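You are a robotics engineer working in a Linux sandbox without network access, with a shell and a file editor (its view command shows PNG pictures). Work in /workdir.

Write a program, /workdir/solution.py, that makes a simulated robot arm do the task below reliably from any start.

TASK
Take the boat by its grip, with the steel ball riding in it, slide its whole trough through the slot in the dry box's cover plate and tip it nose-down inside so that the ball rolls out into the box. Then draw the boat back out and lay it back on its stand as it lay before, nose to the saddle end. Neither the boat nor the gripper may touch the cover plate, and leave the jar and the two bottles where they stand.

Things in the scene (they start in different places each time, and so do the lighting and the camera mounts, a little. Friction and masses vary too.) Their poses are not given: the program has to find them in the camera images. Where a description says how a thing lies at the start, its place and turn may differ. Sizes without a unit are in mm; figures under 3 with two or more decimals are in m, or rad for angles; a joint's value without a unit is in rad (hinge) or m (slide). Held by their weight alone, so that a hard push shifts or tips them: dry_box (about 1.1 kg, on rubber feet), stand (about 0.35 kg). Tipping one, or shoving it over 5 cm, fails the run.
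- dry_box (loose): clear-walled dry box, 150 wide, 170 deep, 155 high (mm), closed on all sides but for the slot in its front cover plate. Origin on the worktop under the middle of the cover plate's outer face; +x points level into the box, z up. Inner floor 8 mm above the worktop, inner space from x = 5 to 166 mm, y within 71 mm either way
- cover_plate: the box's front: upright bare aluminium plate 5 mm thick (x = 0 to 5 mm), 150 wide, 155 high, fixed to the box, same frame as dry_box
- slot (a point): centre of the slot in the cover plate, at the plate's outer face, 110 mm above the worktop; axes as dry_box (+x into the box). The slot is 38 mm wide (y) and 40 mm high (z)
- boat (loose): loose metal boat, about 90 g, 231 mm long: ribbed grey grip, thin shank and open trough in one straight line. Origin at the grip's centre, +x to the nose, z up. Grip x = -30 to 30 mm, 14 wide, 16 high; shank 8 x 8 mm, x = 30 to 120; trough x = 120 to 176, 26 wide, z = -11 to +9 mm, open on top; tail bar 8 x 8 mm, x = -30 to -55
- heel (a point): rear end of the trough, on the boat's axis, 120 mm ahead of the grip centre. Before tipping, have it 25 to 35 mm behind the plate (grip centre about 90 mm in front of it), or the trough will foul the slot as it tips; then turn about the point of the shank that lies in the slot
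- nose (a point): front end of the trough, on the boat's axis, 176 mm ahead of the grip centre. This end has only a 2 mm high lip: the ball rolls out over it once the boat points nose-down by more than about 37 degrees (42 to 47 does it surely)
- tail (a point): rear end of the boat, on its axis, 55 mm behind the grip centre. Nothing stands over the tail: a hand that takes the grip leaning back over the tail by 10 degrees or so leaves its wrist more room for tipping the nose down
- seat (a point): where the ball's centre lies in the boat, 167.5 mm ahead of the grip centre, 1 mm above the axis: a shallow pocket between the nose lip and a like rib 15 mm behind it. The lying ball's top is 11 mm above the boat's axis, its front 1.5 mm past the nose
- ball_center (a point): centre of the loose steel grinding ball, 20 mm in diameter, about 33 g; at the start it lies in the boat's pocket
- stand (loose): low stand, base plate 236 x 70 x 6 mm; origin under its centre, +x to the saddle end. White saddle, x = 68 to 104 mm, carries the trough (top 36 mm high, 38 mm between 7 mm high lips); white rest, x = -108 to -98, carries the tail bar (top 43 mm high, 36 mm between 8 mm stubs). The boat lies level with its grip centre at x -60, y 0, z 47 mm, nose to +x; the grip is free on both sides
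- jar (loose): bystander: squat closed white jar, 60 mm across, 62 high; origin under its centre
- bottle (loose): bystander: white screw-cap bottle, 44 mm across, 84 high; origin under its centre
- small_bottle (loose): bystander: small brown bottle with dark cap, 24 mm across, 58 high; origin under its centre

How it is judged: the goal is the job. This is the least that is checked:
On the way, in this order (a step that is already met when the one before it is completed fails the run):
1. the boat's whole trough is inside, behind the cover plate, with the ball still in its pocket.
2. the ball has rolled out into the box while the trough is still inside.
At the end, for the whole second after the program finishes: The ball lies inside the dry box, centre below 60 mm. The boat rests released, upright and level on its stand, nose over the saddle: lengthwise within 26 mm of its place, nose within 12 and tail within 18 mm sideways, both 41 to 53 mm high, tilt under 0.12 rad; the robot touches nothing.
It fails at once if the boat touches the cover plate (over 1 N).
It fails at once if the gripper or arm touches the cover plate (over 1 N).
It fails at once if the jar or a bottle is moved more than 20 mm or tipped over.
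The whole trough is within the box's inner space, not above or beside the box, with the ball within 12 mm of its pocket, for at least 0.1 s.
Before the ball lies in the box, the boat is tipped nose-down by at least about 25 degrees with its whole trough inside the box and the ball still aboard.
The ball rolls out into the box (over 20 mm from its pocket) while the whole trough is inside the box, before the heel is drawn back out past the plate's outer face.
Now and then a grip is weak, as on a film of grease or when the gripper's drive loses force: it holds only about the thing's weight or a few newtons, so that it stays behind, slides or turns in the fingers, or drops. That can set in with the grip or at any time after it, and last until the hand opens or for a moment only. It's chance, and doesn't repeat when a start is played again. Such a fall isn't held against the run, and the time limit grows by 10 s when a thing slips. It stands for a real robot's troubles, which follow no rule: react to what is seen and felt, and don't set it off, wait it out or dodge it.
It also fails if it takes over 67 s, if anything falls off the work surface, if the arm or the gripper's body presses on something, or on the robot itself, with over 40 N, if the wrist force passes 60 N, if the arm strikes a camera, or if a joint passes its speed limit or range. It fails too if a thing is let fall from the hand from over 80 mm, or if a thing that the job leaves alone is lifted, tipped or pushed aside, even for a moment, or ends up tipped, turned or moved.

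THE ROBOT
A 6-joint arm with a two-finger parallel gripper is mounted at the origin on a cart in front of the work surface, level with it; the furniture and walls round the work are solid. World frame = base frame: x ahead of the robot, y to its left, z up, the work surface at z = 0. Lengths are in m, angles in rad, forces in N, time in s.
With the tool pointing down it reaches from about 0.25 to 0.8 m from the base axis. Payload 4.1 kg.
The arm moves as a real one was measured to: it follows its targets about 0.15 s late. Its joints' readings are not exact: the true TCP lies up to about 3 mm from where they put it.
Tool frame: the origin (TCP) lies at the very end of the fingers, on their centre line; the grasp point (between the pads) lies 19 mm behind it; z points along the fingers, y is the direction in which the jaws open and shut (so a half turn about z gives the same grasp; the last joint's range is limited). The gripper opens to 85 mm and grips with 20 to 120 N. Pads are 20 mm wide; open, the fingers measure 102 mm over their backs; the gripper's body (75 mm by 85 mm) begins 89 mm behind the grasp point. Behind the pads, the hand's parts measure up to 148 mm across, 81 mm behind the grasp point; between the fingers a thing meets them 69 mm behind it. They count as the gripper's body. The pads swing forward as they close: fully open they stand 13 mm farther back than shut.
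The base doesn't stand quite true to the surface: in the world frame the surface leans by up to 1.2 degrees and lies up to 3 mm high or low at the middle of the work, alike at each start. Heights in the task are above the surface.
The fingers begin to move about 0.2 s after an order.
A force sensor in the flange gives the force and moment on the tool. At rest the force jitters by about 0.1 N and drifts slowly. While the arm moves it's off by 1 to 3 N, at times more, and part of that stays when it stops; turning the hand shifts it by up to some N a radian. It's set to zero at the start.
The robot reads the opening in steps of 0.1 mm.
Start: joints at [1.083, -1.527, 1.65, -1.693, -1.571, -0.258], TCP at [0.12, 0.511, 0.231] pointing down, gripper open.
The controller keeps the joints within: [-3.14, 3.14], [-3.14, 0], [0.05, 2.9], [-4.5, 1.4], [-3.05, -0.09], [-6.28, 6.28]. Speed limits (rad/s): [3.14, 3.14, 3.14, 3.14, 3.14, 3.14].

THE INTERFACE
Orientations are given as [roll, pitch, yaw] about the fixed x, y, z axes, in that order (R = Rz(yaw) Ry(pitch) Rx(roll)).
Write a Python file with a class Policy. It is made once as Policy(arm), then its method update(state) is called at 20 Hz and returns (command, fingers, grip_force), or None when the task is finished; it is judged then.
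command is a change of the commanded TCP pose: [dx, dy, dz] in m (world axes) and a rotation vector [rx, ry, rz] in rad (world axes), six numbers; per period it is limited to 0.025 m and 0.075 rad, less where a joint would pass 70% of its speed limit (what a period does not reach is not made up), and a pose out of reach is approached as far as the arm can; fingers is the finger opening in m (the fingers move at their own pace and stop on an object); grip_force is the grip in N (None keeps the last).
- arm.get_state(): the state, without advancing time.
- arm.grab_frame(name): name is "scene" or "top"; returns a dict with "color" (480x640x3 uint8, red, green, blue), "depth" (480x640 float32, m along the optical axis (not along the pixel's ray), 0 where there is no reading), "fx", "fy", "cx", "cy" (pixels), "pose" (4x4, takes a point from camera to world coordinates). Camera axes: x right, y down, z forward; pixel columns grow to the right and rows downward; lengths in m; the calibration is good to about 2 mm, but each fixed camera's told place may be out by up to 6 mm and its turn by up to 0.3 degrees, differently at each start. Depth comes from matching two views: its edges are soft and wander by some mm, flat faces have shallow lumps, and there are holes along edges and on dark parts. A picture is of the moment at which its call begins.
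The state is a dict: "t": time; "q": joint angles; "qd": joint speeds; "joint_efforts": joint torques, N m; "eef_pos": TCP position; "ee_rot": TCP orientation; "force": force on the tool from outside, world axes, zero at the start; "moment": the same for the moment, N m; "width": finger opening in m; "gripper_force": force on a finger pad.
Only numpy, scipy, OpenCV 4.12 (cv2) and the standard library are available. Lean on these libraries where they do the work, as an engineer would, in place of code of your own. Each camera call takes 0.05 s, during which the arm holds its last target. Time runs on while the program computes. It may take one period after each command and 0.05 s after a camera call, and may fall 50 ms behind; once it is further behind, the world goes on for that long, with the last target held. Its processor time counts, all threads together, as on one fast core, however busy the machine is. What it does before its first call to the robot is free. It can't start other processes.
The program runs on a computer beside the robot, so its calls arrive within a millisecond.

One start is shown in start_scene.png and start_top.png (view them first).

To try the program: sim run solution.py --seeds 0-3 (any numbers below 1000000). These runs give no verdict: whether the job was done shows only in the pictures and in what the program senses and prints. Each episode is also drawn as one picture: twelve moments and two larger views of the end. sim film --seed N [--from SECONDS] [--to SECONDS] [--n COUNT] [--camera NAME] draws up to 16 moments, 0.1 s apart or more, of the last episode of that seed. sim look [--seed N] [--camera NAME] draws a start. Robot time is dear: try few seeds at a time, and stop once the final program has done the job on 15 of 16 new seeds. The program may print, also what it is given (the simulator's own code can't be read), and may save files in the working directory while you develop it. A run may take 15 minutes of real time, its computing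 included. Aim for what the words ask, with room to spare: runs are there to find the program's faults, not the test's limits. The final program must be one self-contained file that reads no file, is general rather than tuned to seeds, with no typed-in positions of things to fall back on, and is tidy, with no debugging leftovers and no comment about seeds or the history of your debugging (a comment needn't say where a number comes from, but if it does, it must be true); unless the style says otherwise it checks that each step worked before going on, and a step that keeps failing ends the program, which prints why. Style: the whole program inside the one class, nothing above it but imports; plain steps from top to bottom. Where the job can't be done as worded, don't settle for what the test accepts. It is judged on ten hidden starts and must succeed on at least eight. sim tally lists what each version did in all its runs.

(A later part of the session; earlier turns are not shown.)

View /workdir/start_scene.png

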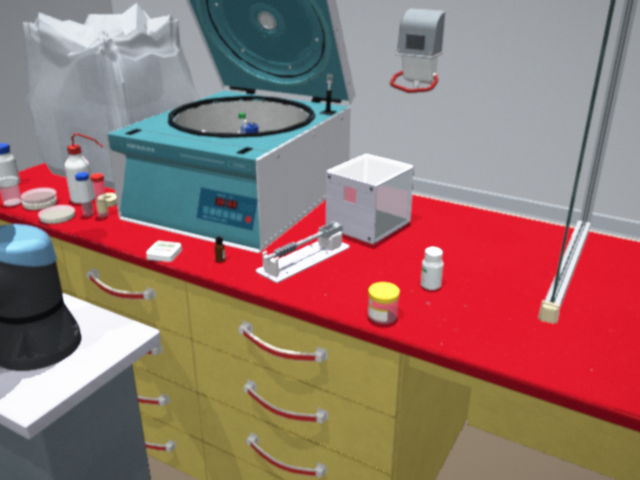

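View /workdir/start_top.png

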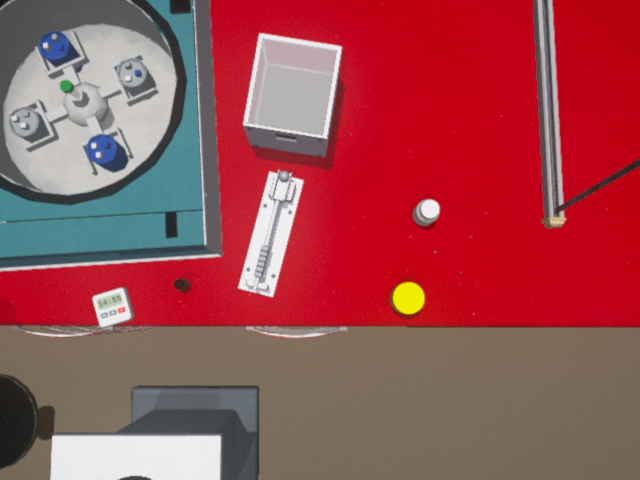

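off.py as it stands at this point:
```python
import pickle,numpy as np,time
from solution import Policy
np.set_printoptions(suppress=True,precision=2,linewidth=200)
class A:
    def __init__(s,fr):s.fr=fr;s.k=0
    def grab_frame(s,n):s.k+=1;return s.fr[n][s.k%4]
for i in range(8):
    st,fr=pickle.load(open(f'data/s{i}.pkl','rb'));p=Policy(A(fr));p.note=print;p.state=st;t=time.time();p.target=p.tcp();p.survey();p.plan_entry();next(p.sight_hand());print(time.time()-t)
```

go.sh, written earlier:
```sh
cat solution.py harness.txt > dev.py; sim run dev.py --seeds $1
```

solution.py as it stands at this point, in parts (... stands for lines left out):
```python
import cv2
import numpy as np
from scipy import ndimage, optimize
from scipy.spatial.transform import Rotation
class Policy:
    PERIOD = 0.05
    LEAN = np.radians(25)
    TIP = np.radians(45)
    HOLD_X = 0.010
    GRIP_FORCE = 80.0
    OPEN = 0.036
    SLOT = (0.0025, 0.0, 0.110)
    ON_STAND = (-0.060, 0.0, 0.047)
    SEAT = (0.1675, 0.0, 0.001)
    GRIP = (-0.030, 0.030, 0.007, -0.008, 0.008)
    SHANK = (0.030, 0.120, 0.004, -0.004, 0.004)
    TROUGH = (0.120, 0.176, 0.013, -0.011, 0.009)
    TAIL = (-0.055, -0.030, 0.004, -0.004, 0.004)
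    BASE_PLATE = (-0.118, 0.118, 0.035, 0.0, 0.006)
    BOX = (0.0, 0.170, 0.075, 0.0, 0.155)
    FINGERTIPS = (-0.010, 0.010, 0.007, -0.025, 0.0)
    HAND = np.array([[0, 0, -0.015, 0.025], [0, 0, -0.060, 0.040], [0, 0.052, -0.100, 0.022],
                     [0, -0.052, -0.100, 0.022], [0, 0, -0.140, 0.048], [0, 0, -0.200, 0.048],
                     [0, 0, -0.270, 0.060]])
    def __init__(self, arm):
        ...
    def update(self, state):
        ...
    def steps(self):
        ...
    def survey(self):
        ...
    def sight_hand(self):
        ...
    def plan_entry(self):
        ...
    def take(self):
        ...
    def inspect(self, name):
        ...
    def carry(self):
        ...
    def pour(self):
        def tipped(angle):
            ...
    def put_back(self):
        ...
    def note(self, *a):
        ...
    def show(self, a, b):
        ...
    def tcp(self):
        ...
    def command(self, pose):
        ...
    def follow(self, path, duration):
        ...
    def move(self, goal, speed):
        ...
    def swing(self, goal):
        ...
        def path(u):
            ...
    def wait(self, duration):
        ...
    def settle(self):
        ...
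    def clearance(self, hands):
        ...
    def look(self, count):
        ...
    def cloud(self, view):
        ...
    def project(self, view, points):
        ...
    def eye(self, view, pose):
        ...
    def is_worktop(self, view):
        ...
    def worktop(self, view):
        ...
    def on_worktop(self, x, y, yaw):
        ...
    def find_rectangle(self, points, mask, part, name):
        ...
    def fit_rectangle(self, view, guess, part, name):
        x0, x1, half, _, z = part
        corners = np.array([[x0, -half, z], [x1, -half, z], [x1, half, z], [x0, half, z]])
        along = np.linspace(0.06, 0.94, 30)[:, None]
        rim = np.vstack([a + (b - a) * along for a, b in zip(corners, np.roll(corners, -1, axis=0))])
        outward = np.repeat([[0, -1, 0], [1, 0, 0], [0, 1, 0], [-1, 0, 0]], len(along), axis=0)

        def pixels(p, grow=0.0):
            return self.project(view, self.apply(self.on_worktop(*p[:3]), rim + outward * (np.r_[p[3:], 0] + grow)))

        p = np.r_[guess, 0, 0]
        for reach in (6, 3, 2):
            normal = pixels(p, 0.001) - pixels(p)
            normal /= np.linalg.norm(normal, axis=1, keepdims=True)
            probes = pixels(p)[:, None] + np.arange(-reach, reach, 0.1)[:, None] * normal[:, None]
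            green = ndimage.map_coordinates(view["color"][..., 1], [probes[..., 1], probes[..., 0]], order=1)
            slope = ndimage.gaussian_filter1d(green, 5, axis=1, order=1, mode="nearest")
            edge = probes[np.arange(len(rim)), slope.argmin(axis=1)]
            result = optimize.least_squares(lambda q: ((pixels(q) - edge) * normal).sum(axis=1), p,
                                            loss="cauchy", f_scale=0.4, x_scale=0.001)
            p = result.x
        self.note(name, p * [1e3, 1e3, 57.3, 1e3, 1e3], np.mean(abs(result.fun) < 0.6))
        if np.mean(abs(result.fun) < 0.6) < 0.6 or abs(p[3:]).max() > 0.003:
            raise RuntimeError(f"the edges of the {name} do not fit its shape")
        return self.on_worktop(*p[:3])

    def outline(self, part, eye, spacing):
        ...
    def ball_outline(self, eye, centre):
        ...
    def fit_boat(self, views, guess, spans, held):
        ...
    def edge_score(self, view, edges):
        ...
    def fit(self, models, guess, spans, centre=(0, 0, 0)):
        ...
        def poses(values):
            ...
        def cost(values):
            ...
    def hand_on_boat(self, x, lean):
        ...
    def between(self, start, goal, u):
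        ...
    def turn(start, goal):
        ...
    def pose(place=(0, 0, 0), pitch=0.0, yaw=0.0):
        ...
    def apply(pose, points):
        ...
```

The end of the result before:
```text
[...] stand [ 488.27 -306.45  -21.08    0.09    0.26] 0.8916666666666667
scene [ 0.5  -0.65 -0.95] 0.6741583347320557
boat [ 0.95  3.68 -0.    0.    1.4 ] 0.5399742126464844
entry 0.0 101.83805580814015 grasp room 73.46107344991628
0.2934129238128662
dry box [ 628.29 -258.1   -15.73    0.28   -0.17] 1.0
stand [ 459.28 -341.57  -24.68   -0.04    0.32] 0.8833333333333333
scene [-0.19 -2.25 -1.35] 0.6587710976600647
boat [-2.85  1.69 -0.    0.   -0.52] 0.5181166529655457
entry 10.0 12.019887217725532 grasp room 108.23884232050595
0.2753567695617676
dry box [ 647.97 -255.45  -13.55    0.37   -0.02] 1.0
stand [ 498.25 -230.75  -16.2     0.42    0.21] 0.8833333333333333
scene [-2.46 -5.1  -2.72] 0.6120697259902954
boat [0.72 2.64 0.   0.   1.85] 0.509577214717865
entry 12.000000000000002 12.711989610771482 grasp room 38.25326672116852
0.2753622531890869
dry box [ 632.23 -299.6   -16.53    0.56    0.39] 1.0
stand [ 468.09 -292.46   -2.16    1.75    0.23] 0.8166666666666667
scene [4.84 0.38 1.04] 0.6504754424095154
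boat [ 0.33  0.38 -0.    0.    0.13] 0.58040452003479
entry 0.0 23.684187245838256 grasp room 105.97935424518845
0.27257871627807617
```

```bash
cd /workdir; python3 - <<'E'
s=open('solution.py').read()
s=s.replace("(np.r_[p[3:], 0] + grow)","(p[3] + grow)").replace("p = np.r_[guess, 0, 0]","p = np.r_[guess, 0]").replace("57.3, 1e3, 1e3]","57.3, 1e3]").replace("abs(p[3:]).max()","abs(p[3])")
open('solution.py','w').write(s)
E
OMP_NUM_THREADS=1 python3 off.py | grep -E "stand|boat"; sh go.sh 0-3
```

```text
stand [ 499.52 -213.92   -5.12    0.6 ] 0.8916666666666667
boat [-0.63  2.53 -0.    0.    0.11] 0.5078708529472351
stand [ 463.69 -330.25  -14.03    0.11] 0.8666666666666667
boat [ 0.28 -0.4  -0.    0.    0.93] 0.46425801515579224
stand [ 510.   -304.34  -24.28    0.6 ] 0.8833333333333333
boat [-0.74 -0.56  0.   -0.   -0.71] 0.535054087638855
stand [ 461.17 -342.13  -21.16    0.48] 0.825
boat [ 1.82 -2.17  0.   -0.   -0.12] 0.5540311336517334
stand [ 488.33 -306.45  -21.08    0.21] 0.8833333333333333
boat [ 1.14  3.63 -0.   -0.    1.45] 0.5398694276809692
stand [ 459.33 -341.62  -24.67    0.26] 0.8916666666666667
boat [-2.63  1.77  0.   -0.   -0.53] 0.5178471207618713
stand [ 498.19 -230.74  -16.21    0.29] 0.8833333333333333
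boat [1.78 2.73 0.   0.   1.81] 0.5119946002960205
stand [ 468.89 -292.53   -2.16    0.45] 0.7333333333333333
boat [-0.58  0.44 -0.    0.    0.01] 0.574773371219635
seed 0: ran (26.7 s, 0.6 s of it while the program computed)
  peaks (forces smoothed over 0.04 s; joint_speed as a share of its limit): {'wrist_N': 5.39, 'joint_speed': 0.42}
  printed:
    /workdir/data/r0.42250
    0.0 dry box [ 698.37 -266.66  -21.12    0.45] 1.0 | w 85.4 g 0
    0.0 stand [ 499.52 -213.92   -5.12    0.6 ] 0.89 | w 85.4 g 0
    0.0 scene [ 9.13  6.61 -4.16] 0.63 | w 85.4 g 0
    0.0 boat [-0.66  2.54  0.   -0.    0.15] 0.51 | w 85.4 g 0
    5.4 hand [2.81 0.11 0.  ] 0.82 -0.06 -0.08 | w 0.0 g 0
    5.4 entry 14.0 11.83 grasp room 40.41 | w 0.0 g 0
    7.5 at | w 36.0 g 0
    8.2 closed | w 9.6 g 81
    9.0 low [ 4.57 -0.9  -4.42  3.11  0.04] 0.5 | w 9.6 g 81
    10.8 front [ 1.52 -0.6  -5.32  3.02  0.25] 0.54 | w 9.6 g 81
    12.9 in [  4.73  -1.67 -15.1    8.87  -0.44] 0.28 | w 9.6 g 81
    15.9 tipped [ -9.77  -2.53 -13.69   7.05   0.54] 0.24 | w 9.6 g 80
    18.2 level [  1.77  -1.99 -12.03   7.97  -0.25] 0.28 | w 9.6 g 81
    20.1 out [ 1.65 -0.68 -4.99  2.49  0.09] 0.53 | w 9.6 g 81
    21.9 low2 [ 3.42 -0.98 -4.45  2.7  -0.05] 0.49 | w 9.6 g 81
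    23.0 down | w 9.6 g 81
    25.2 end [-0.75 -0.88  0.   -0.   -0.15] 0.5 | w 36.0 g 0
seed 1: ran (26.46 s, 0.51 s of it while the program computed)
  peaks (forces smoothed over 0.04 s; joint_speed as a share of its limit): {'wrist_N': 5.78, 'joint_speed': 0.37}
  printed:
    /workdir/data/r0.42225
    0.0 dry box [ 624.95 -258.     -2.19    0.09] 1.0 | w 85.4 g 0
    0.0 stand [ 463.7  -330.26  -14.04    0.12] 0.87 | w 85.4 g 0
    0.0 scene [-5.33  6.72  1.33] 0.63 | w 85.4 g 0
    0.0 boat [ 0.33 -0.19  0.   -0.    1.11] 0.46 | w 85.4 g 0
    5.4 hand [-4.96  6.49  0.  ] 0.83 -0.06 0.06 | w 0.0 g 0
    5.4 entry 0.0 28.2 grasp room 124.27 | w 0.0 g 0
    7.4 at | w 36.0 g 0
    8.1 closed | w 9.4 g 81
    8.9 low [-1.32 -1.38 -4.13  4.01 -0.06] 0.52 | w 9.4 g 81
    10.7 front [-0.93 -1.    1.81 -0.59  0.25] 0.58 | w 9.4 g 81
    12.8 in [-1.61 -1.77 -1.45  2.14 -0.08] 0.33 | w 9.4 g 81
    15.7 tipped [ 3.97  1.87 -3.96  2.35  0.41] 0.24 | w 9.4 g 81
    17.9 level [ 0.18 -1.3  -2.34  2.44 -0.1 ] 0.31 | w 9.4 g 81
    19.8 out [-0.48 -0.32  0.95 -0.28  0.44] 0.57 | w 9.4 g 81
    21.6 low2 [ 2.29 -0.49 -5.9   4.4   0.47] 0.51 | w 9.4 g 81
    22.8 down | w 9.4 g 81
    25.0 end [ 0.14  1.51 -0.   -0.    0.43] 0.46 | w 36.0 g 0
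seed 2: ran (26.05 s, 0.55 s of it while the program computed)
  peaks (forces smoothed over 0.04 s; joint_speed as a share of its limit): {'wrist_N': 4.4, 'joint_speed': 0.43}
  printed:
    /workdir/data/r0.40872
    0.0 dry box [ 668.26 -307.57  -19.53    0.53] 1.0 | w 85.4 g 0
    0.0 stand [ 510.01 -304.34  -24.28    0.61] 0.88 | w 85.4 g 0
    0.0 scene [ 4.9  -4.26  0.63] 0.64 | w 85.4 g 0
    0.0 boat [-0.68 -0.54 -0.    0.   -0.71] 0.53 | w 85.4 g 0
    5.4 hand [3.45 1.3  0.  ] 0.8 -0.06 -0.08 | w 0.0 g 0
    5.4 entry 0.0 14.34 grasp room 55.36 | w 0.0 g 0
    7.4 at | w 36.0 g 0
    8.1 closed | w 9.7 g 80
    8.9 low [-0.07 -0.43 -2.26  2.38 -0.12] 0.54 | w 9.7 g 80
    10.4 front [ 1.44  0.03 -2.56  1.92  0.08] 0.69 | w 9.7 g 80
    12.5 in [ 1.26  0.47 -8.52  7.19  0.37] 0.3 | w 9.7 g 80
    15.4 tipped [ -0.6   -3.58 -21.41  11.06  -0.68] 0.17 | w 9.7 g 80
    17.7 level [-1.63 -0.32 -8.19  6.92 -0.07] 0.3 | w 9.7 g 80
    19.6 out [ 1.2   0.03 -3.32  2.31  0.11] 0.67 | w 9.7 g 80
    21.2 low2 [-0.07 -1.13 -1.85  1.98 -0.58] 0.53 | w 9.7 g 80
    22.4 down | w 9.7 g 80
    24.6 end [-0.22 -4.16  0.   -0.   -2.05] 0.53 | w 36.0 g 0
seed 3: ran (27.11 s, 0.51 s of it while the program computed)
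  peaks (forces smoothed over 0.04 s; joint_speed as a share of its limit): {'wrist_N': 5.1, 'joint_speed': 0.41}
  printed:
    /workdir/data/r0.42394
    0.0 dry box [ 678.65 -281.13   -9.53    0.52] 1.0 | w 85.4 g 0
    0.0 stand [ 461.19 -342.14  -21.16    0.48] 0.82 | w 85.4 g 0
    0.0 scene [ 2.71 -6.86 -2.08] 0.67 | w 85.4 g 0
    0.0 boat [ 1.79 -2.06 -0.    0.   -0.08] 0.55 | w 85.4 g 0
    5.4 hand [-1.05 -4.97  0.  ] 0.82 -0.06 0.06 | w 0.0 g 0
    5.4 entry 2.0 17.07 grasp room 110.61 | w 0.0 g 0
    7.3 at | w 36.0 g 0
    8.0 closed | w 10.0 g 80
    8.8 low [-1.82 -0.22 -0.24  1.11  0.49] 0.57 | w 10.0 g 80
    11.0 front [ 0.4   0.22 -5.57  2.85  0.68] 0.64 | w 10.0 g 80
    13.0 in [ 0.05 -0.44 -4.16  3.77  0.33] 0.33 | w 10.0 g 80
    15.9 tipped [-12.31  -0.87  -9.85   6.77  -0.68] 0.22 | w 10.0 g 80
    18.2 level [-0.47 -0.52 -5.35  4.6   0.38] 0.32 | w 10.0 g 80
    20.1 out [-0.69 -0.61 -5.3   2.76  0.53] 0.6 | w 10.0 g 80
    22.3 low2 [ 1.25 -1.06 -4.97  3.36 -0.29] 0.54 | w 10.0 g 80
    23.4 down | w 10.0 g 80
    25.6 end [-1.85 -0.8  -0.   -0.   -0.17] 0.52 | w 36.0 g 0
seed 0 drawn, picture: /workdir/pics/film_16_0.png
seed 1 drawn, picture: /workdir/pics/film_16_1.png
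seed 2 drawn, picture: /workdir/pics/film_16_2.png
seed 3 drawn, picture: /workdir/pics/film_16_3.png
4 run
```

View /workdir/pics/film_16_0.png

```bash
cd /workdir; cat > pl.py <<'E'
import numpy as np,cv2,sys,pickle,glob
from scipy.spatial.transform import Rotation as R
def plot(ys,t,h=160,w=1600,name='',rng=None):
    im=np.full((h,w,3),255,np.uint8);lo,hi=rng or (np.min(ys),np.max(ys))
    for s in range(int(t[0]),int(t[-1])+1):
        x=int((s-t[0])/(t[-1]-t[0])*w);cv2.line(im,(x,0),(x,h),(225,225,225));cv2.putText(im,str(s),(x,h-3),0,.35,(0,0,0))
    for y,c in zip(np.atleast_2d(ys),[(0,0,255),(0,150,0),(255,0,0)]):
        cv2.polylines(im,[np.c_[(t-t[0])/(t[-1]-t[0])*w,h-1-(y-lo)/(hi-lo+1e-9)*(h-1)].astype(np.int32)],False,c)
    cv2.putText(im,'%s %.3f..%.3f'%(name,lo,hi),(5,15),0,.5,(0,0,0));im[-1]=0;return im
def load(n):
    A=np.loadtxt('data/%s_log.txt'%n);return A[A[:,0]>6.5]
if __name__=='__main__':
  o=[]
  for n in sys.argv[1:]:
    A=load(n);t=A[:,0];Rm=R.from_euler('xyz',A[:,12:15]);M=Rm.inv().apply(A[:,4:7]);k=np.argmin(abs(t-7.3))
    o+=[plot((A[:,1:4]-A[k,1:4]).T,t,name=n+' F'),plot((M-M[k]).T,t,240,name='M tool'),plot(A[:,8],t,50,name='grip')]
  cv2.imwrite('a.png',np.vstack(o))
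E
python3 pl.py r0.42250 r0.42225 r0.42394
cat > sh.py <<'E'
import pickle,sys,glob,cv2,numpy as np
from solution import Policy
from scipy.spatial.transform import Rotation as R
p=Policy(None);o=[]
for a in sys.argv[1:]:
    st,v,d=pickle.load(open('data/%s.pkl'%a,'rb'));p.state=st;p.shift=d['shift'];T=p.tcp()@np.linalg.inv(d['hold']);r=[]
    for f in v:
        E=np.vstack([p.outline(x,p.eye(f,T),.003) for x in(p.SHANK,p.TROUGH,p.GRIP)])[:,0]
        uv=p.project(f,p.apply(T,E));c=p.project(f,p.apply(T,[.1,0,0])).astype(int)
        im=cv2.resize(f['color'][c[1]-60:c[1]+60,c[0]-52:c[0]+53,::-1],None,fx=4,fy=4,interpolation=cv2.INTER_CUBIC)
        for q in(uv-c+[52.5,60.5])*4:cv2.circle(im,(int(q[0]),int(q[1])),1,(0,255,0),-1)
        cv2.putText(im,a+' %.1f'%st['t'],(5,20),0,.6,(0,255,255));r.append(im)
    o.append(np.hstack(r))
if len(o)%2:o.append(o[-1]*0)
cv2.imwrite('b.png',np.vstack([np.hstack(o[i:i+2]) for i in range(0,len(o),2)]))
E
python3 sh.py r0.42250_03 r0.42225_03 r0.42394_03 r0.40872_03 r0.42394_04 r0.42394_05 r0.42394_06 r0.42394_07
```

View /workdir/a.png

View /workdir/b.png

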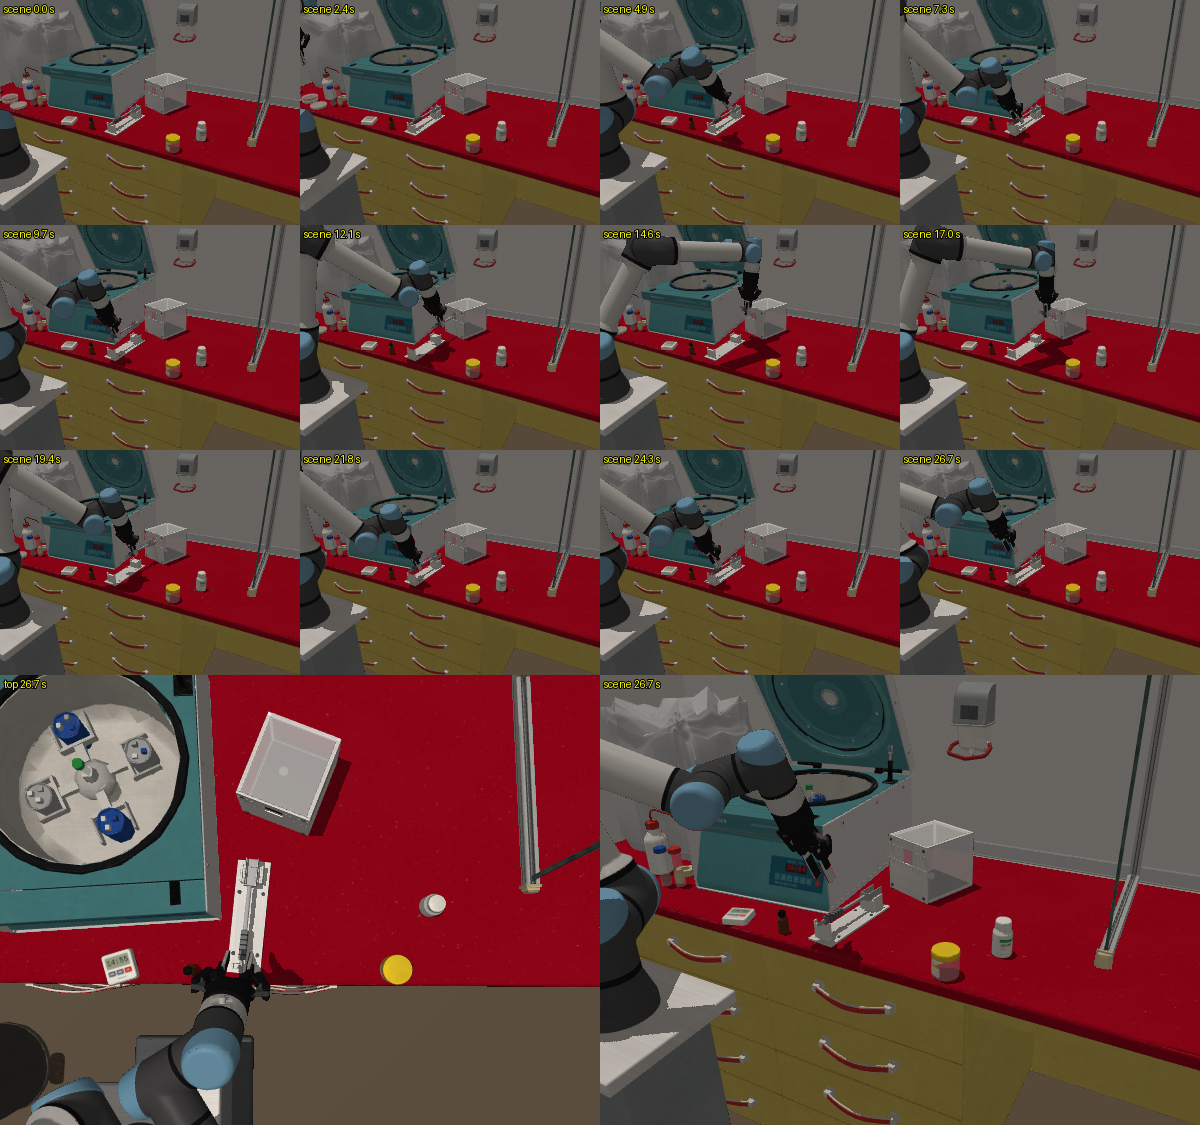

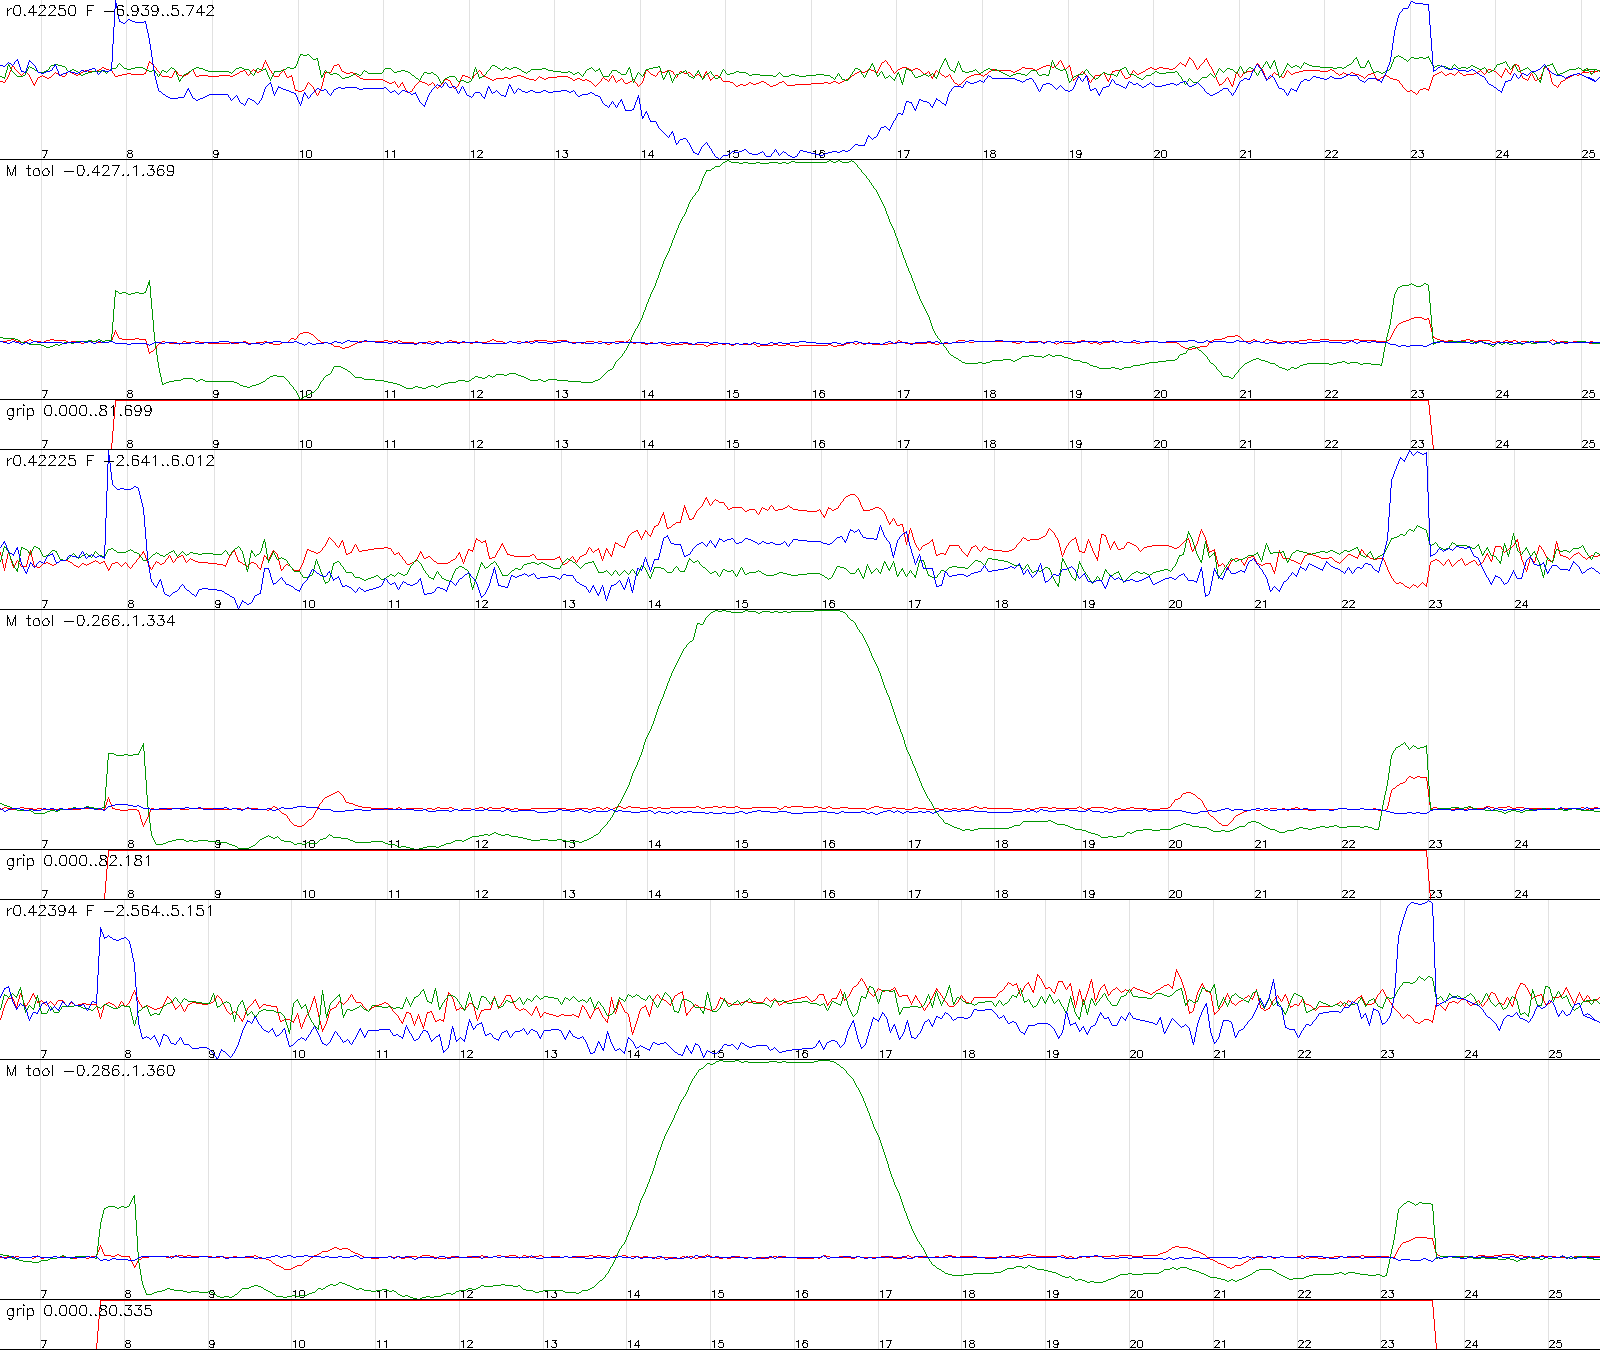

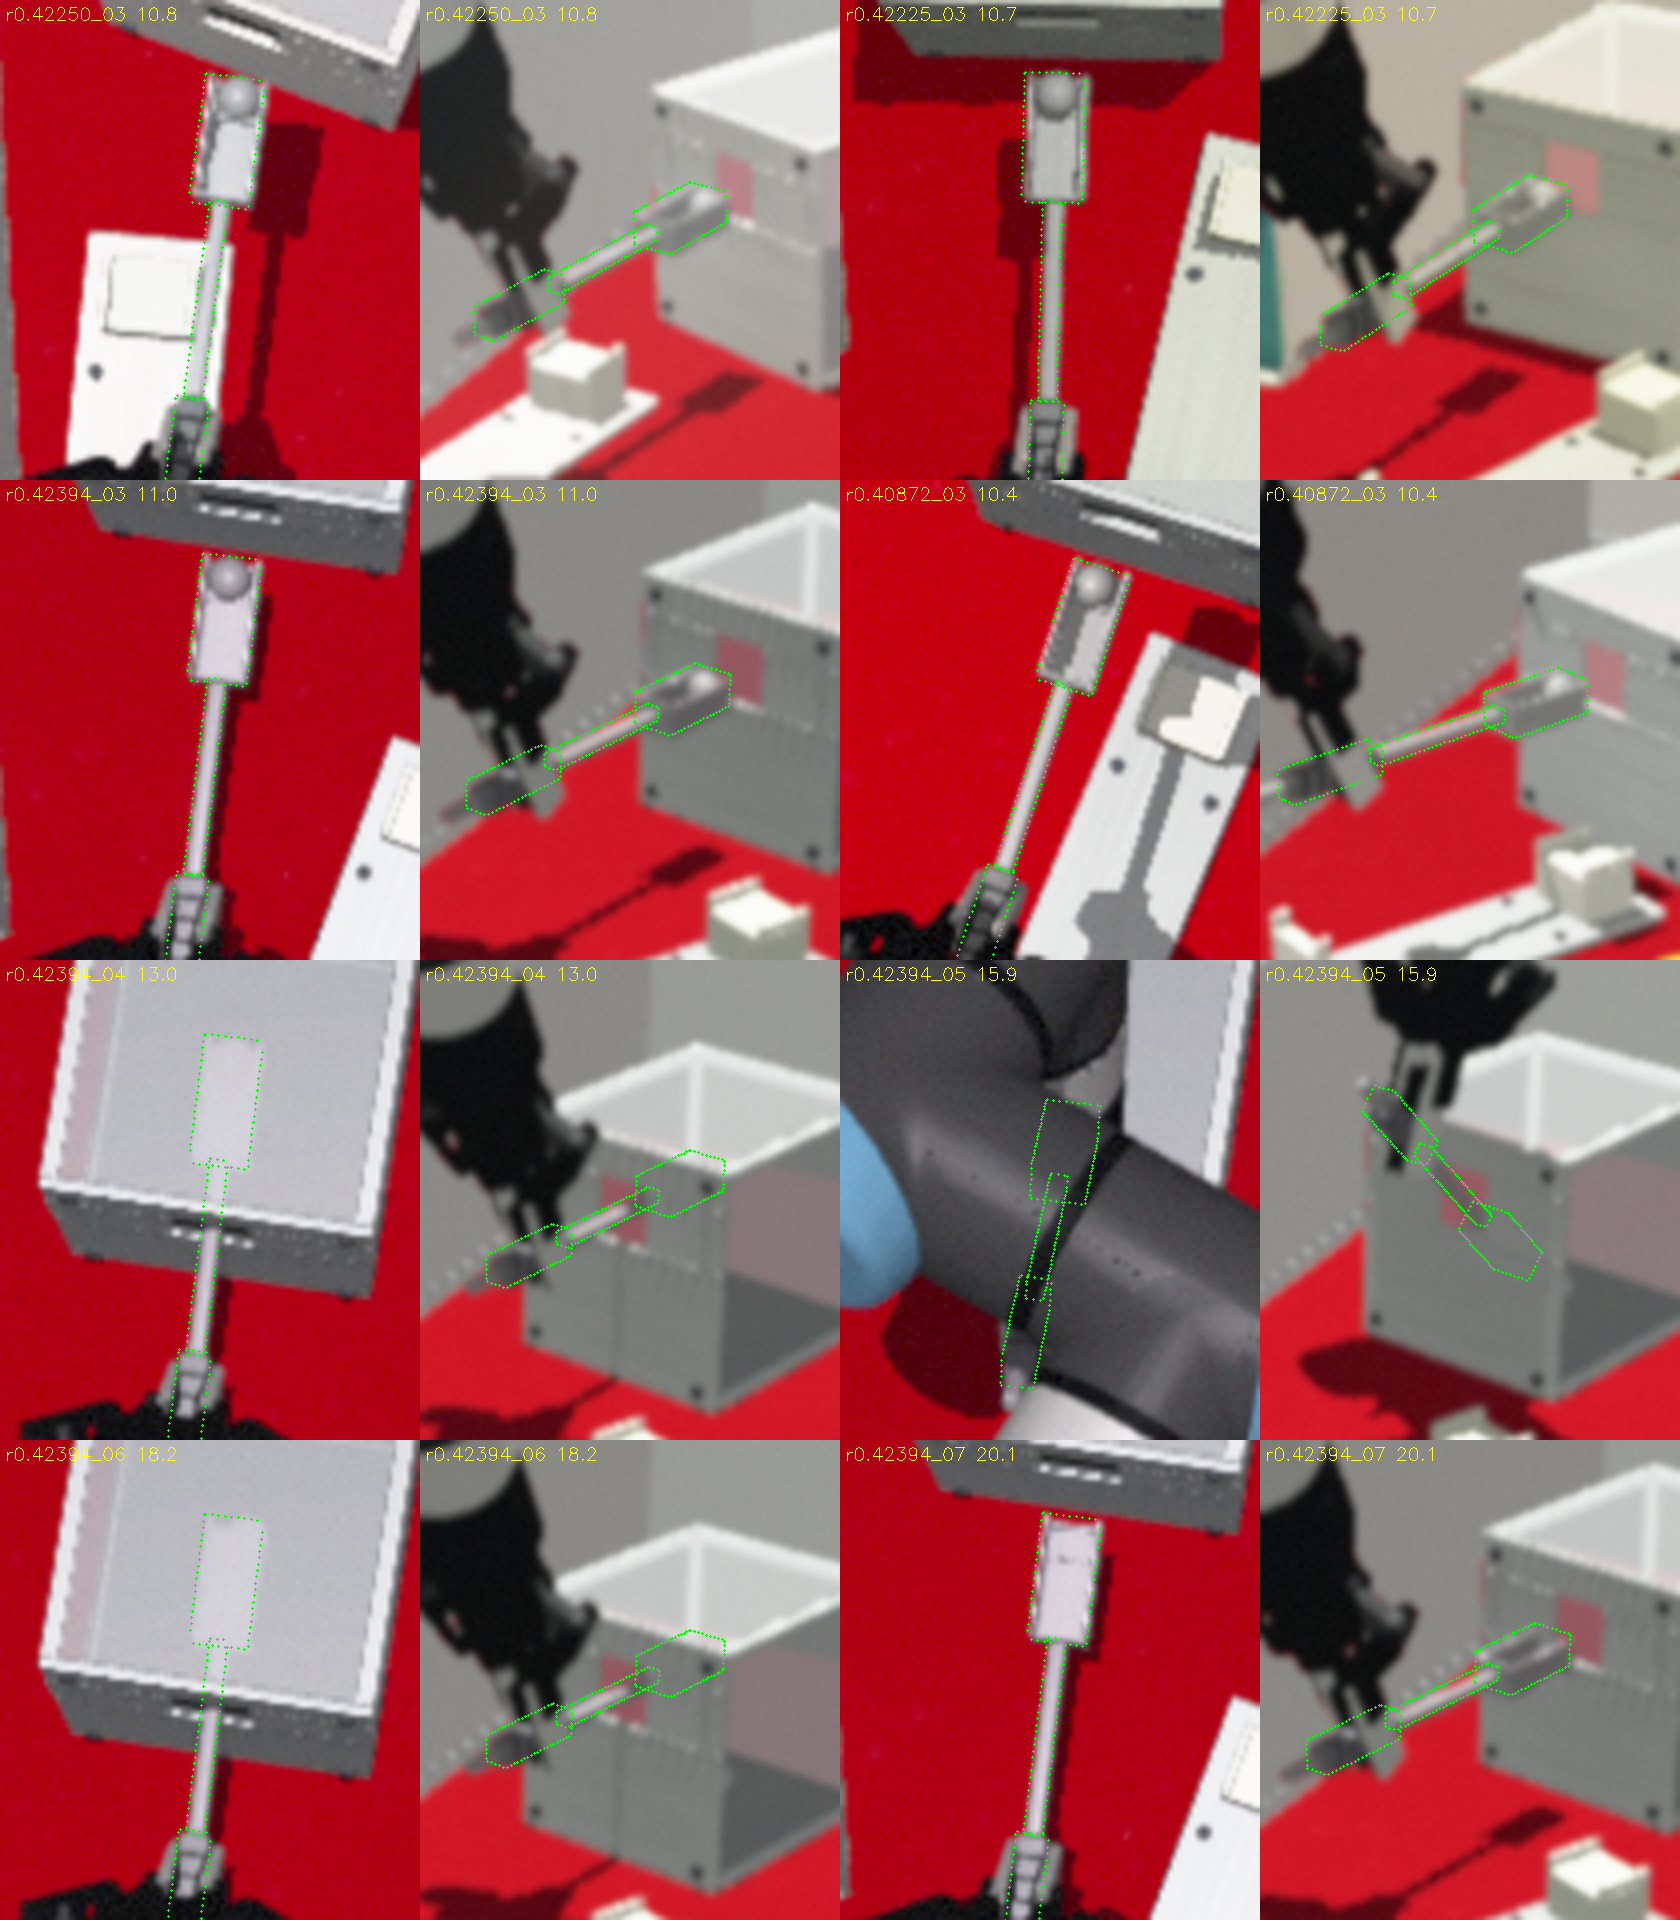

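```bash
cd /workdir; python3 - <<'E'
from pl import *
np.set_printoptions(suppress=True,precision=3,linewidth=200)
for n in ('r0.42250','r0.42394'):
    A=load(n);t=A[:,0];M=R.from_euler('xyz',A[:,12:15]).inv().apply(A[:,4:7]);k=np.argmin(abs(t-7.3))
    B=np.c_[t,(A[:,11]-A[k,11])*1e3,A[:,3]-A[k,3],M-M[k],A[:,7]*1e3,A[:,8]]
    print(B[(t>7.5)&(t<8.6)]);print(B[(t>22.5)&(t<23.3)])
E
sh go.sh 4-13 | grep -vE "dry box|stand|scene|tipped| in |level| at |closed|drawn|printed|down"
```

```text
[[ 7.517 -0.43   0.078 -0.002  0.006 -0.003 36.03   0.   ]
 [ 7.567 -0.46   0.237  0.004  0.009  0.005 36.03   0.   ]
 [ 7.617 -0.45   0.28   0.001  0.008 -0.008 36.03   0.   ]
 [ 7.667 -0.47  -0.226 -0.005  0.017  0.002 36.03   0.   ]
 [ 7.717 -0.46   0.114  0.001  0.008  0.001 30.     0.   ]
 [ 7.767 -0.47   0.058  0.001  0.013 -0.005 22.53   0.   ]
 [ 7.817 -0.47   0.099  0.006  0.014  0.005 15.07   0.   ]
 [ 7.867 -0.18   5.742  0.084  0.387 -0.008  9.56  81.699]
 [ 7.917 -0.13   4.048  0.029  0.367 -0.009  9.56  81.035]
 [ 7.967 -0.12   3.881  0.019  0.371 -0.009  9.56  81.029]
 [ 8.017 -0.14   4.183  0.023  0.358 -0.016  9.56  81.028]
 [ 8.067 -0.13   4.016  0.02   0.367 -0.01   9.56  81.029]
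 [ 8.117 -0.13   3.963  0.027  0.375 -0.011  9.56  81.028]
 [ 8.167 -0.13   3.965  0.017  0.368 -0.009  9.56  81.028]
 [ 8.217 -0.12   4.009  0.017  0.371 -0.014  9.56  81.025]
 [ 8.267 -0.11   2.547 -0.087  0.464 -0.027  9.56  80.937]
 [ 8.317 -0.07  -0.098 -0.054  0.035 -0.003  9.56  80.686]
 [ 8.367  0.28  -1.45  -0.02  -0.173 -0.004  9.56  80.708]
 [ 8.417  1.23  -1.743  0.002 -0.32  -0.01   9.56  80.576]
 [ 8.467  2.88  -1.965 -0.006 -0.307 -0.003  9.56  80.604]
 [ 8.517  5.01  -2.114 -0.01  -0.298 -0.006  9.56  80.598]
 [ 8.567  7.39  -2.112 -0.002 -0.287 -0.007  9.56  80.59 ]]
[[22.517  5.76  -0.497  0.011 -0.164 -0.003  9.56  80.562]
 [22.567  4.12  -0.484  0.009 -0.17   0.003  9.56  80.562]
 [22.617  2.67  -0.637  0.003 -0.166 -0.     9.56  80.562]
 [22.667  1.5   -0.869  0.003 -0.175 -0.001  9.56  80.562]
 [22.717  0.73   0.017  0.006  0.018  0.001  9.56  80.455]
 [22.767  0.21   0.906  0.027  0.149 -0.02   9.56  80.531]
 [22.817 -0.03   3.179  0.091  0.358 -0.019  9.56  80.931]
 [22.867 -0.04   4.522  0.136  0.41  -0.034  9.56  81.039]
 [22.917 -0.04   5.028  0.157  0.429 -0.025  9.56  81.097]
 [22.967 -0.06   5.092  0.161  0.428 -0.033  9.56  81.124]
 [23.017 -0.05   5.636  0.179  0.438 -0.025  9.56  81.143]
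 [23.067 -0.06   5.464  0.187  0.419 -0.023  9.56  81.151]
 [23.117 -0.06   5.445  0.187  0.418 -0.023  9.56  81.151]
 [23.167 -0.06   5.363  0.173  0.443 -0.034  9.56  81.148]
 [23.217 -0.03   5.383  0.181  0.423 -0.026  9.56  81.152]
 [23.267 -0.25   0.047  0.037 -0.017 -0.002 15.46   0.   ]]
[[ 7.517 -0.04   0.073  0.003  0.006 -0.002 36.03   0.   ]
 [ 7.567 -0.04  -0.194 -0.004  0.004  0.007 30.     0.   ]
 [ 7.617 -0.04   0.228  0.004  0.001 -0.002 22.53   0.   ]
 [ 7.667 -0.05   0.142  0.005 -0.005  0.005 15.07   0.   ]
 [ 7.717  0.26   3.823  0.079  0.225 -0.02   9.96  80.335]
 [ 7.767  0.28   3.274  0.017  0.34  -0.015  9.96  80.2  ]
 [ 7.817  0.28   3.414  0.013  0.349 -0.02   9.96  80.196]
 [ 7.867  0.28   3.235  0.01   0.353 -0.008  9.96  80.196]
 [ 7.917  0.29   3.162  0.018  0.341 -0.017  9.96  80.196]
 [ 7.967  0.28   3.291  0.008  0.351 -0.014  9.96  80.196]
 [ 8.017  0.28   3.325  0.007  0.346 -0.017  9.96  80.196]
 [ 8.067  0.3    3.161  0.007  0.358 -0.023  9.96  80.192]
 [ 8.117  0.3    2.028 -0.069  0.427 -0.024  9.96  80.097]
 [ 8.167  0.35  -0.829 -0.02  -0.016  0.001  9.96  79.859]
 [ 8.217  0.68  -1.591 -0.001 -0.181  0.005  9.96  80.019]
 [ 8.267  1.66  -1.481  0.003 -0.253  0.004  9.96  79.922]
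 [ 8.317  3.3   -1.597  0.005 -0.256  0.005  9.96  79.942]
 [ 8.367  5.46  -1.4    0.006 -0.242  0.005  9.96  79.938]
 [ 8.417  7.83  -1.95   0.007 -0.234  0.004  9.96  79.929]
 [ 8.467 10.08  -1.384  0.005 -0.225  0.008  9.96  79.922]
 [ 8.517 11.96  -1.452 -0.002 -0.214  0.008  9.96  79.918]
 [ 8.567 13.26  -1.821  0.006 -0.22  -0.007  9.96  79.917]]
[[22.517 14.81  -0.29   0.006 -0.106  0.004  9.96  79.727]
 [22.567 14.62  -0.06  -0.001 -0.12   0.001  9.96  79.728]
 [22.617 14.21  -0.086 -0.    -0.104  0.007  9.96  79.728]
 [22.667 13.5    0.229  0.008 -0.101  0.002  9.96  79.728]
 [22.717 12.48   0.079  0.001 -0.108  0.004  9.96  79.728]
 [22.767 11.1   -0.581  0.013 -0.117 -0.008  9.96  79.729]
 [22.817  9.59  -0.337  0.01  -0.115  0.003  9.96  79.73 ]
 [22.867  7.92  -0.917  0.008 -0.12   0.002  9.96  79.729]
 [22.917  6.2   -0.091  0.007 -0.122  0.     9.96  79.729]
 [22.967  4.56  -0.253 -0.003 -0.114  0.006  9.96  79.729]
 [23.017  3.13  -0.895  0.008 -0.133 -0.     9.96  79.728]
 [23.067  2.01  -0.753  0.006 -0.123  0.001  9.96  79.728]
 [23.117  1.12  -0.451  0.003  0.005  0.002  9.96  79.614]
 [23.167  0.63   0.522 -0.     0.135 -0.009  9.96  79.676]
 [23.217  0.41   3.374  0.06   0.331 -0.021  9.96  80.077]
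 [23.267  0.39   4.252  0.102  0.362 -0.017  9.96  80.22 ]]
seed 4: ran (26.43 s, 0.73 s of it while the program computed)
  peaks (forces smoothed over 0.04 s; joint_speed as a share of its limit): {'wrist_N': 4.53, 'joint_speed': 0.43}
    /workdir/data/r0.42441
    0.0 boat [ 0.89  3.64 -0.    0.    1.42] 0.54 | w 85.4 g 0
    5.4 hand [-5.66  1.32  0.  ] 0.83 -0.06 0.06 | w 0.0 g 0
    5.4 entry 0.0 102.39 grasp room 72.53 | w 0.0 g 0
    8.8 low [-0.54 -2.52  0.24  1.4   0.54] 0.56 | w 9.6 g 80
    10.6 front [ 0.1  -2.85 -3.4   2.15 -0.66] 0.67 | w 9.6 g 80
    19.8 out [ 0.54 -2.11 -4.16  2.6  -0.35] 0.65 | w 9.6 g 80
    21.5 low2 [-1.29 -2.39  0.19  1.25  0.68] 0.54 | w 9.6 g 80
    24.9 end [ 0.21 -1.63  0.   -0.   -0.35] 0.52 | w 36.0 g 0
seed 5: ran (26.76 s, 0.66 s of it while the program computed)
  peaks (forces smoothed over 0.04 s; joint_speed as a share of its limit): {'wrist_N': 4.24, 'joint_speed': 0.38}
    /workdir/data/r0.39904
    0.0 boat [-2.84  1.75  0.   -0.   -0.53] 0.52 | w 85.4 g 0
    5.3 hand [-1.31 -0.08  0.  ] 0.82 -0.06 0.06 | w 0.0 g 0
    5.3 entry 10.0 11.11 grasp room 108.08 | w 0.0 g 0
    8.8 low [-0.95 -0.99 -0.29  1.    0.68] 0.56 | w 9.8 g 80
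    10.8 front [ 3.77 -0.39 -6.29  3.87  0.33] 0.62 | w 9.8 g 80
    20.0 out [ 2.27 -0.69 -7.95  4.84  0.13] 0.61 | w 9.8 g 80
    21.9 low2 [-0.88 -0.86 -1.52  0.93  0.69] 0.53 | w 9.8 g 80
    25.3 end [-0.08  0.04  0.   -0.    0.26] 0.48 | w 36.0 g 0
seed 6: ran (26.49 s, 0.69 s of it while the program computed)
  peaks (forces smoothed over 0.04 s; joint_speed as a share of its limit): {'wrist_N': 5.15, 'joint_speed': 0.38}
    /workdir/data/r0.40683
    0.0 boat [ 0.65  2.6  -0.    0.    1.84] 0.51 | w 85.4 g 0
    5.3 hand [-0.69 -2.6   0.  ] 0.78 -0.06 -0.08 | w 0.0 g 0
    5.3 entry 12.0 12.57 grasp room 38.31 | w 0.0 g 0
    9.0 low [ 2.14  1.67 -5.2   3.39  0.36] 0.54 | w 9.4 g 81
    10.7 front [ 3.04 -0.27 -3.44  2.01 -0.68] 0.49 | w 9.4 g 81
    19.9 out [ 0.92 -0.26 -4.29  2.66 -0.68] 0.51 | w 9.4 g 81
    21.6 low2 [ 1.74  1.96 -5.71  3.45  0.36] 0.55 | w 9.4 g 81
    25.0 end [ 0.89  3.14  0.   -0.    1.38] 0.51 | w 36.0 g 0
  peaks (forces smoothed over 0.04 s; joint_speed as a share of its limit): {'wrist_N': 60.38, 'joint_speed': 0.41}
    /workdir/data/r0.42355
    0.0 boat [-0.57  0.45  0.    0.    0.02] 0.57 | w 85.4 g 0
    5.3 hand [ 1.02 -0.68  0.  ] 0.83 -0.06 0.06 | w 0.0 g 0
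    5.3 entry 0.0 23.45 grasp room 105.28 | w 0.0 g 0
    8.8 low [ -0.55   1.46 -13.36   4.56   0.54] 0.58 | w 13.1 g 15
    10.6 front [ -1.88  -0.35 -17.05   5.82   0.56] 0.6 | w 8.8 g 85
    19.9 out [ -2.61  -0.7  -17.     5.75   0.39] 0.65 | w 8.8 g 85
    21.6 low2 [ -0.48   0.63 -13.29   4.63   0.67] 0.58 | w 8.8 g 85
seed 8: ran (26.16 s, 0.66 s of it while the program computed)
  peaks (forces smoothed over 0.04 s; joint_speed as a share of its limit): {'wrist_N': 5.02, 'joint_speed': 0.39}
    /workdir/data/r0.39786
    0.0 boat [ 0.42  2.45 -0.    0.    1.  ] 0.51 | w 85.4 g 0
    5.4 hand [-1.85 -2.4   0.  ] 0.83 -0.06 -0.08 | w 0.0 g 0
    5.4 entry 0.0 30.69 grasp room 30.02 | w 0.0 g 0
    8.9 low [ 1.01  1.55 -3.28  1.58 -0.14] 0.51 | w 9.4 g 81
    10.5 front [-0.87 -1.36 -4.98  3.13  0.68] 0.53 | w 9.4 g 81
    19.7 out [-2.4  -1.39 -5.71  3.79  0.56] 0.51 | w 9.4 g 81
    21.3 low2 [ 0.97  1.69 -4.77  2.21 -0.19] 0.49 | w 9.4 g 81
    24.7 end [-1.36  0.83 -0.    0.    0.38] 0.5 | w 36.0 g 0
seed 9: ran (26.48 s, 0.68 s of it while the program computed)
  peaks (forces smoothed over 0.04 s; joint_speed as a share of its limit): {'wrist_N': 4.92, 'joint_speed': 0.41}
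    /workdir/data/r0.39663
    0.0 boat [-4.   -0.06 -0.    0.    0.06] 0.57 | w 85.4 g 0
    5.3 hand [7.25 2.17 0.  ] 0.83 -0.06 0.06 | w 0.0 g 0
    5.3 entry 0.0 53.37 grasp room 77.2 | w 0.0 g 0
    8.8 low [ 0.38 -0.76 -0.13  0.59 -0.69] 0.61 | w 9.3 g 82
    10.6 front [ 5.45 -2.4  -4.84  5.06  0.68] 0.57 | w 9.3 g 82
    19.8 out [ 1.99 -2.39 -4.73  4.87  0.68] 0.56 | w 9.3 g 82
    21.6 low2 [ 3.32 -0.74 -1.72  0.79 -0.68] 0.57 | w 9.3 g 82
    25.0 end [ 3.39  0.13 -0.    0.    0.22] 0.54 | w 36.0 g 0
seed 10: ran (27.1 s, 0.5 s of it while the program computed)
  peaks (forces smoothed over 0.04 s; joint_speed as a share of its limit): {'wrist_N': 5.23, 'joint_speed': 0.43}
    /workdir/data/r0.41168
    0.0 boat [-0.09  2.81  0.   -0.   -0.34] 0.5 | w 85.4 g 0
    5.3 hand [-1.83  1.28  0.  ] 0.77 -0.06 -0.06 | w 0.0 g 0
    5.3 entry 0.0 45.44 grasp room 109.39 | w 0.0 g 0
    8.9 low [ 0.9   0.98 -7.74  6.74  0.67] 0.52 | w 9.4 g 81
    11.0 front [ 0.43  0.11 -1.79  2.47  0.2 ] 0.65 | w 9.4 g 81
    20.1 out [ 0.28  0.49 -1.65  2.36  0.62] 0.63 | w 9.4 g 81
    22.2 low2 [ 0.66  1.52 -7.83  6.17  0.65] 0.51 | w 9.4 g 81
    25.6 end [ 0.02  1.38  0.   -0.   -0.11] 0.49 | w 36.0 g 0
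seed 11: ran (26.06 s, 0.66 s of it while the program computed)
  peaks (forces smoothed over 0.04 s; joint_speed as a share of its limit): {'wrist_N': 4.49, 'joint_speed': 0.42}
    /workdir/data/r0.39976
    0.0 boat [ 1.31  1.37 -0.    0.    0.25] 0.52 | w 85.4 g 0
    5.4 hand [-7.81 -0.97  0.  ] 0.82 -0.06 0.06 | w 0.0 g 0
    5.4 entry 0.0 22.61 grasp room 76.56 | w 0.0 g 0
    8.8 low [ 1.26 -0.92  0.28  0.43  0.12] 0.51 | w 10.0 g 80
    10.4 front [ 0.67 -0.17  0.7  -0.4   0.27] 0.64 | w 10.0 g 80
    19.6 out [ 2.13  1.07 -0.81 -0.03  0.67] 0.61 | w 10.0 g 80
    21.2 low2 [-1.29 -1.51  1.37  0.16 -0.08] 0.49 | w 10.0 g 80
    24.6 end [ 0.08 -0.5  -0.    0.    0.04] 0.51 | w 36.0 g 0
seed 12: ran (27.02 s, 0.47 s of it while the program computed)
  peaks (forces smoothed over 0.04 s; joint_speed as a share of its limit): {'wrist_N': 4.7, 'joint_speed': 0.4}
    /workdir/data/r0.40365
    0.0 boat [ 2.17  5.93  0.   -0.    1.21] 0.53 | w 85.4 g 0
    5.3 hand [-0.5   3.83  0.  ] 0.84 -0.06 0.06 | w 0.0 g 0
    5.3 entry 6.0 11.58 grasp room 121.74 | w 0.0 g 0
    8.8 low [-2.01 -1.64  0.67  1.2   0.49] 0.57 | w 9.7 g 80
    10.8 front [ 0.85 -1.43 -4.41  3.93  0.26] 0.63 | w 9.7 g 80
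    20.1 out [ 0.99 -0.64 -5.15  4.08  0.4 ] 0.62 | w 9.7 g 80
    22.1 low2 [-1.52 -0.96 -0.32  1.59  0.68] 0.54 | w 9.7 g 80
    25.6 end [ 0.44  3.81 -0.    0.    1.29] 0.52 | w 36.0 g 0
seed 13: ran (26.47 s, 0.57 s of it while the program computed)
  peaks (forces smoothed over 0.04 s; joint_speed as a share of its limit): {'wrist_N': 4.73, 'joint_speed': 0.4}
    /workdir/data/r0.42266
    0.0 boat [ 0.66  5.85  0.   -0.    0.85] 0.55 | w 85.4 g 0
    5.3 hand [3.73 2.22 0.  ] 0.76 -0.06 0.06 | w 0.0 g 0
    5.3 entry 8.0 10.68 grasp room 70.55 | w 0.0 g 0
    8.8 low [-0.17 -1.71 -0.3   0.41  0.23] 0.56 | w 9.6 g 81
    10.6 front [ 1.72 -1.25 -4.09  2.72  0.27] 0.61 | w 9.6 g 81
    19.8 out [ 1.53 -0.2  -6.55  3.77  0.68] 0.59 | w 9.6 g 81
    21.6 low2 [ 1.31 -1.31 -5.66  3.91  0.6 ] 0.54 | w 9.6 g 80
    25.0 end [-0.   -1.21  0.   -0.   -0.7 ] 0.54 | w 36.0 g 0
10 run
```

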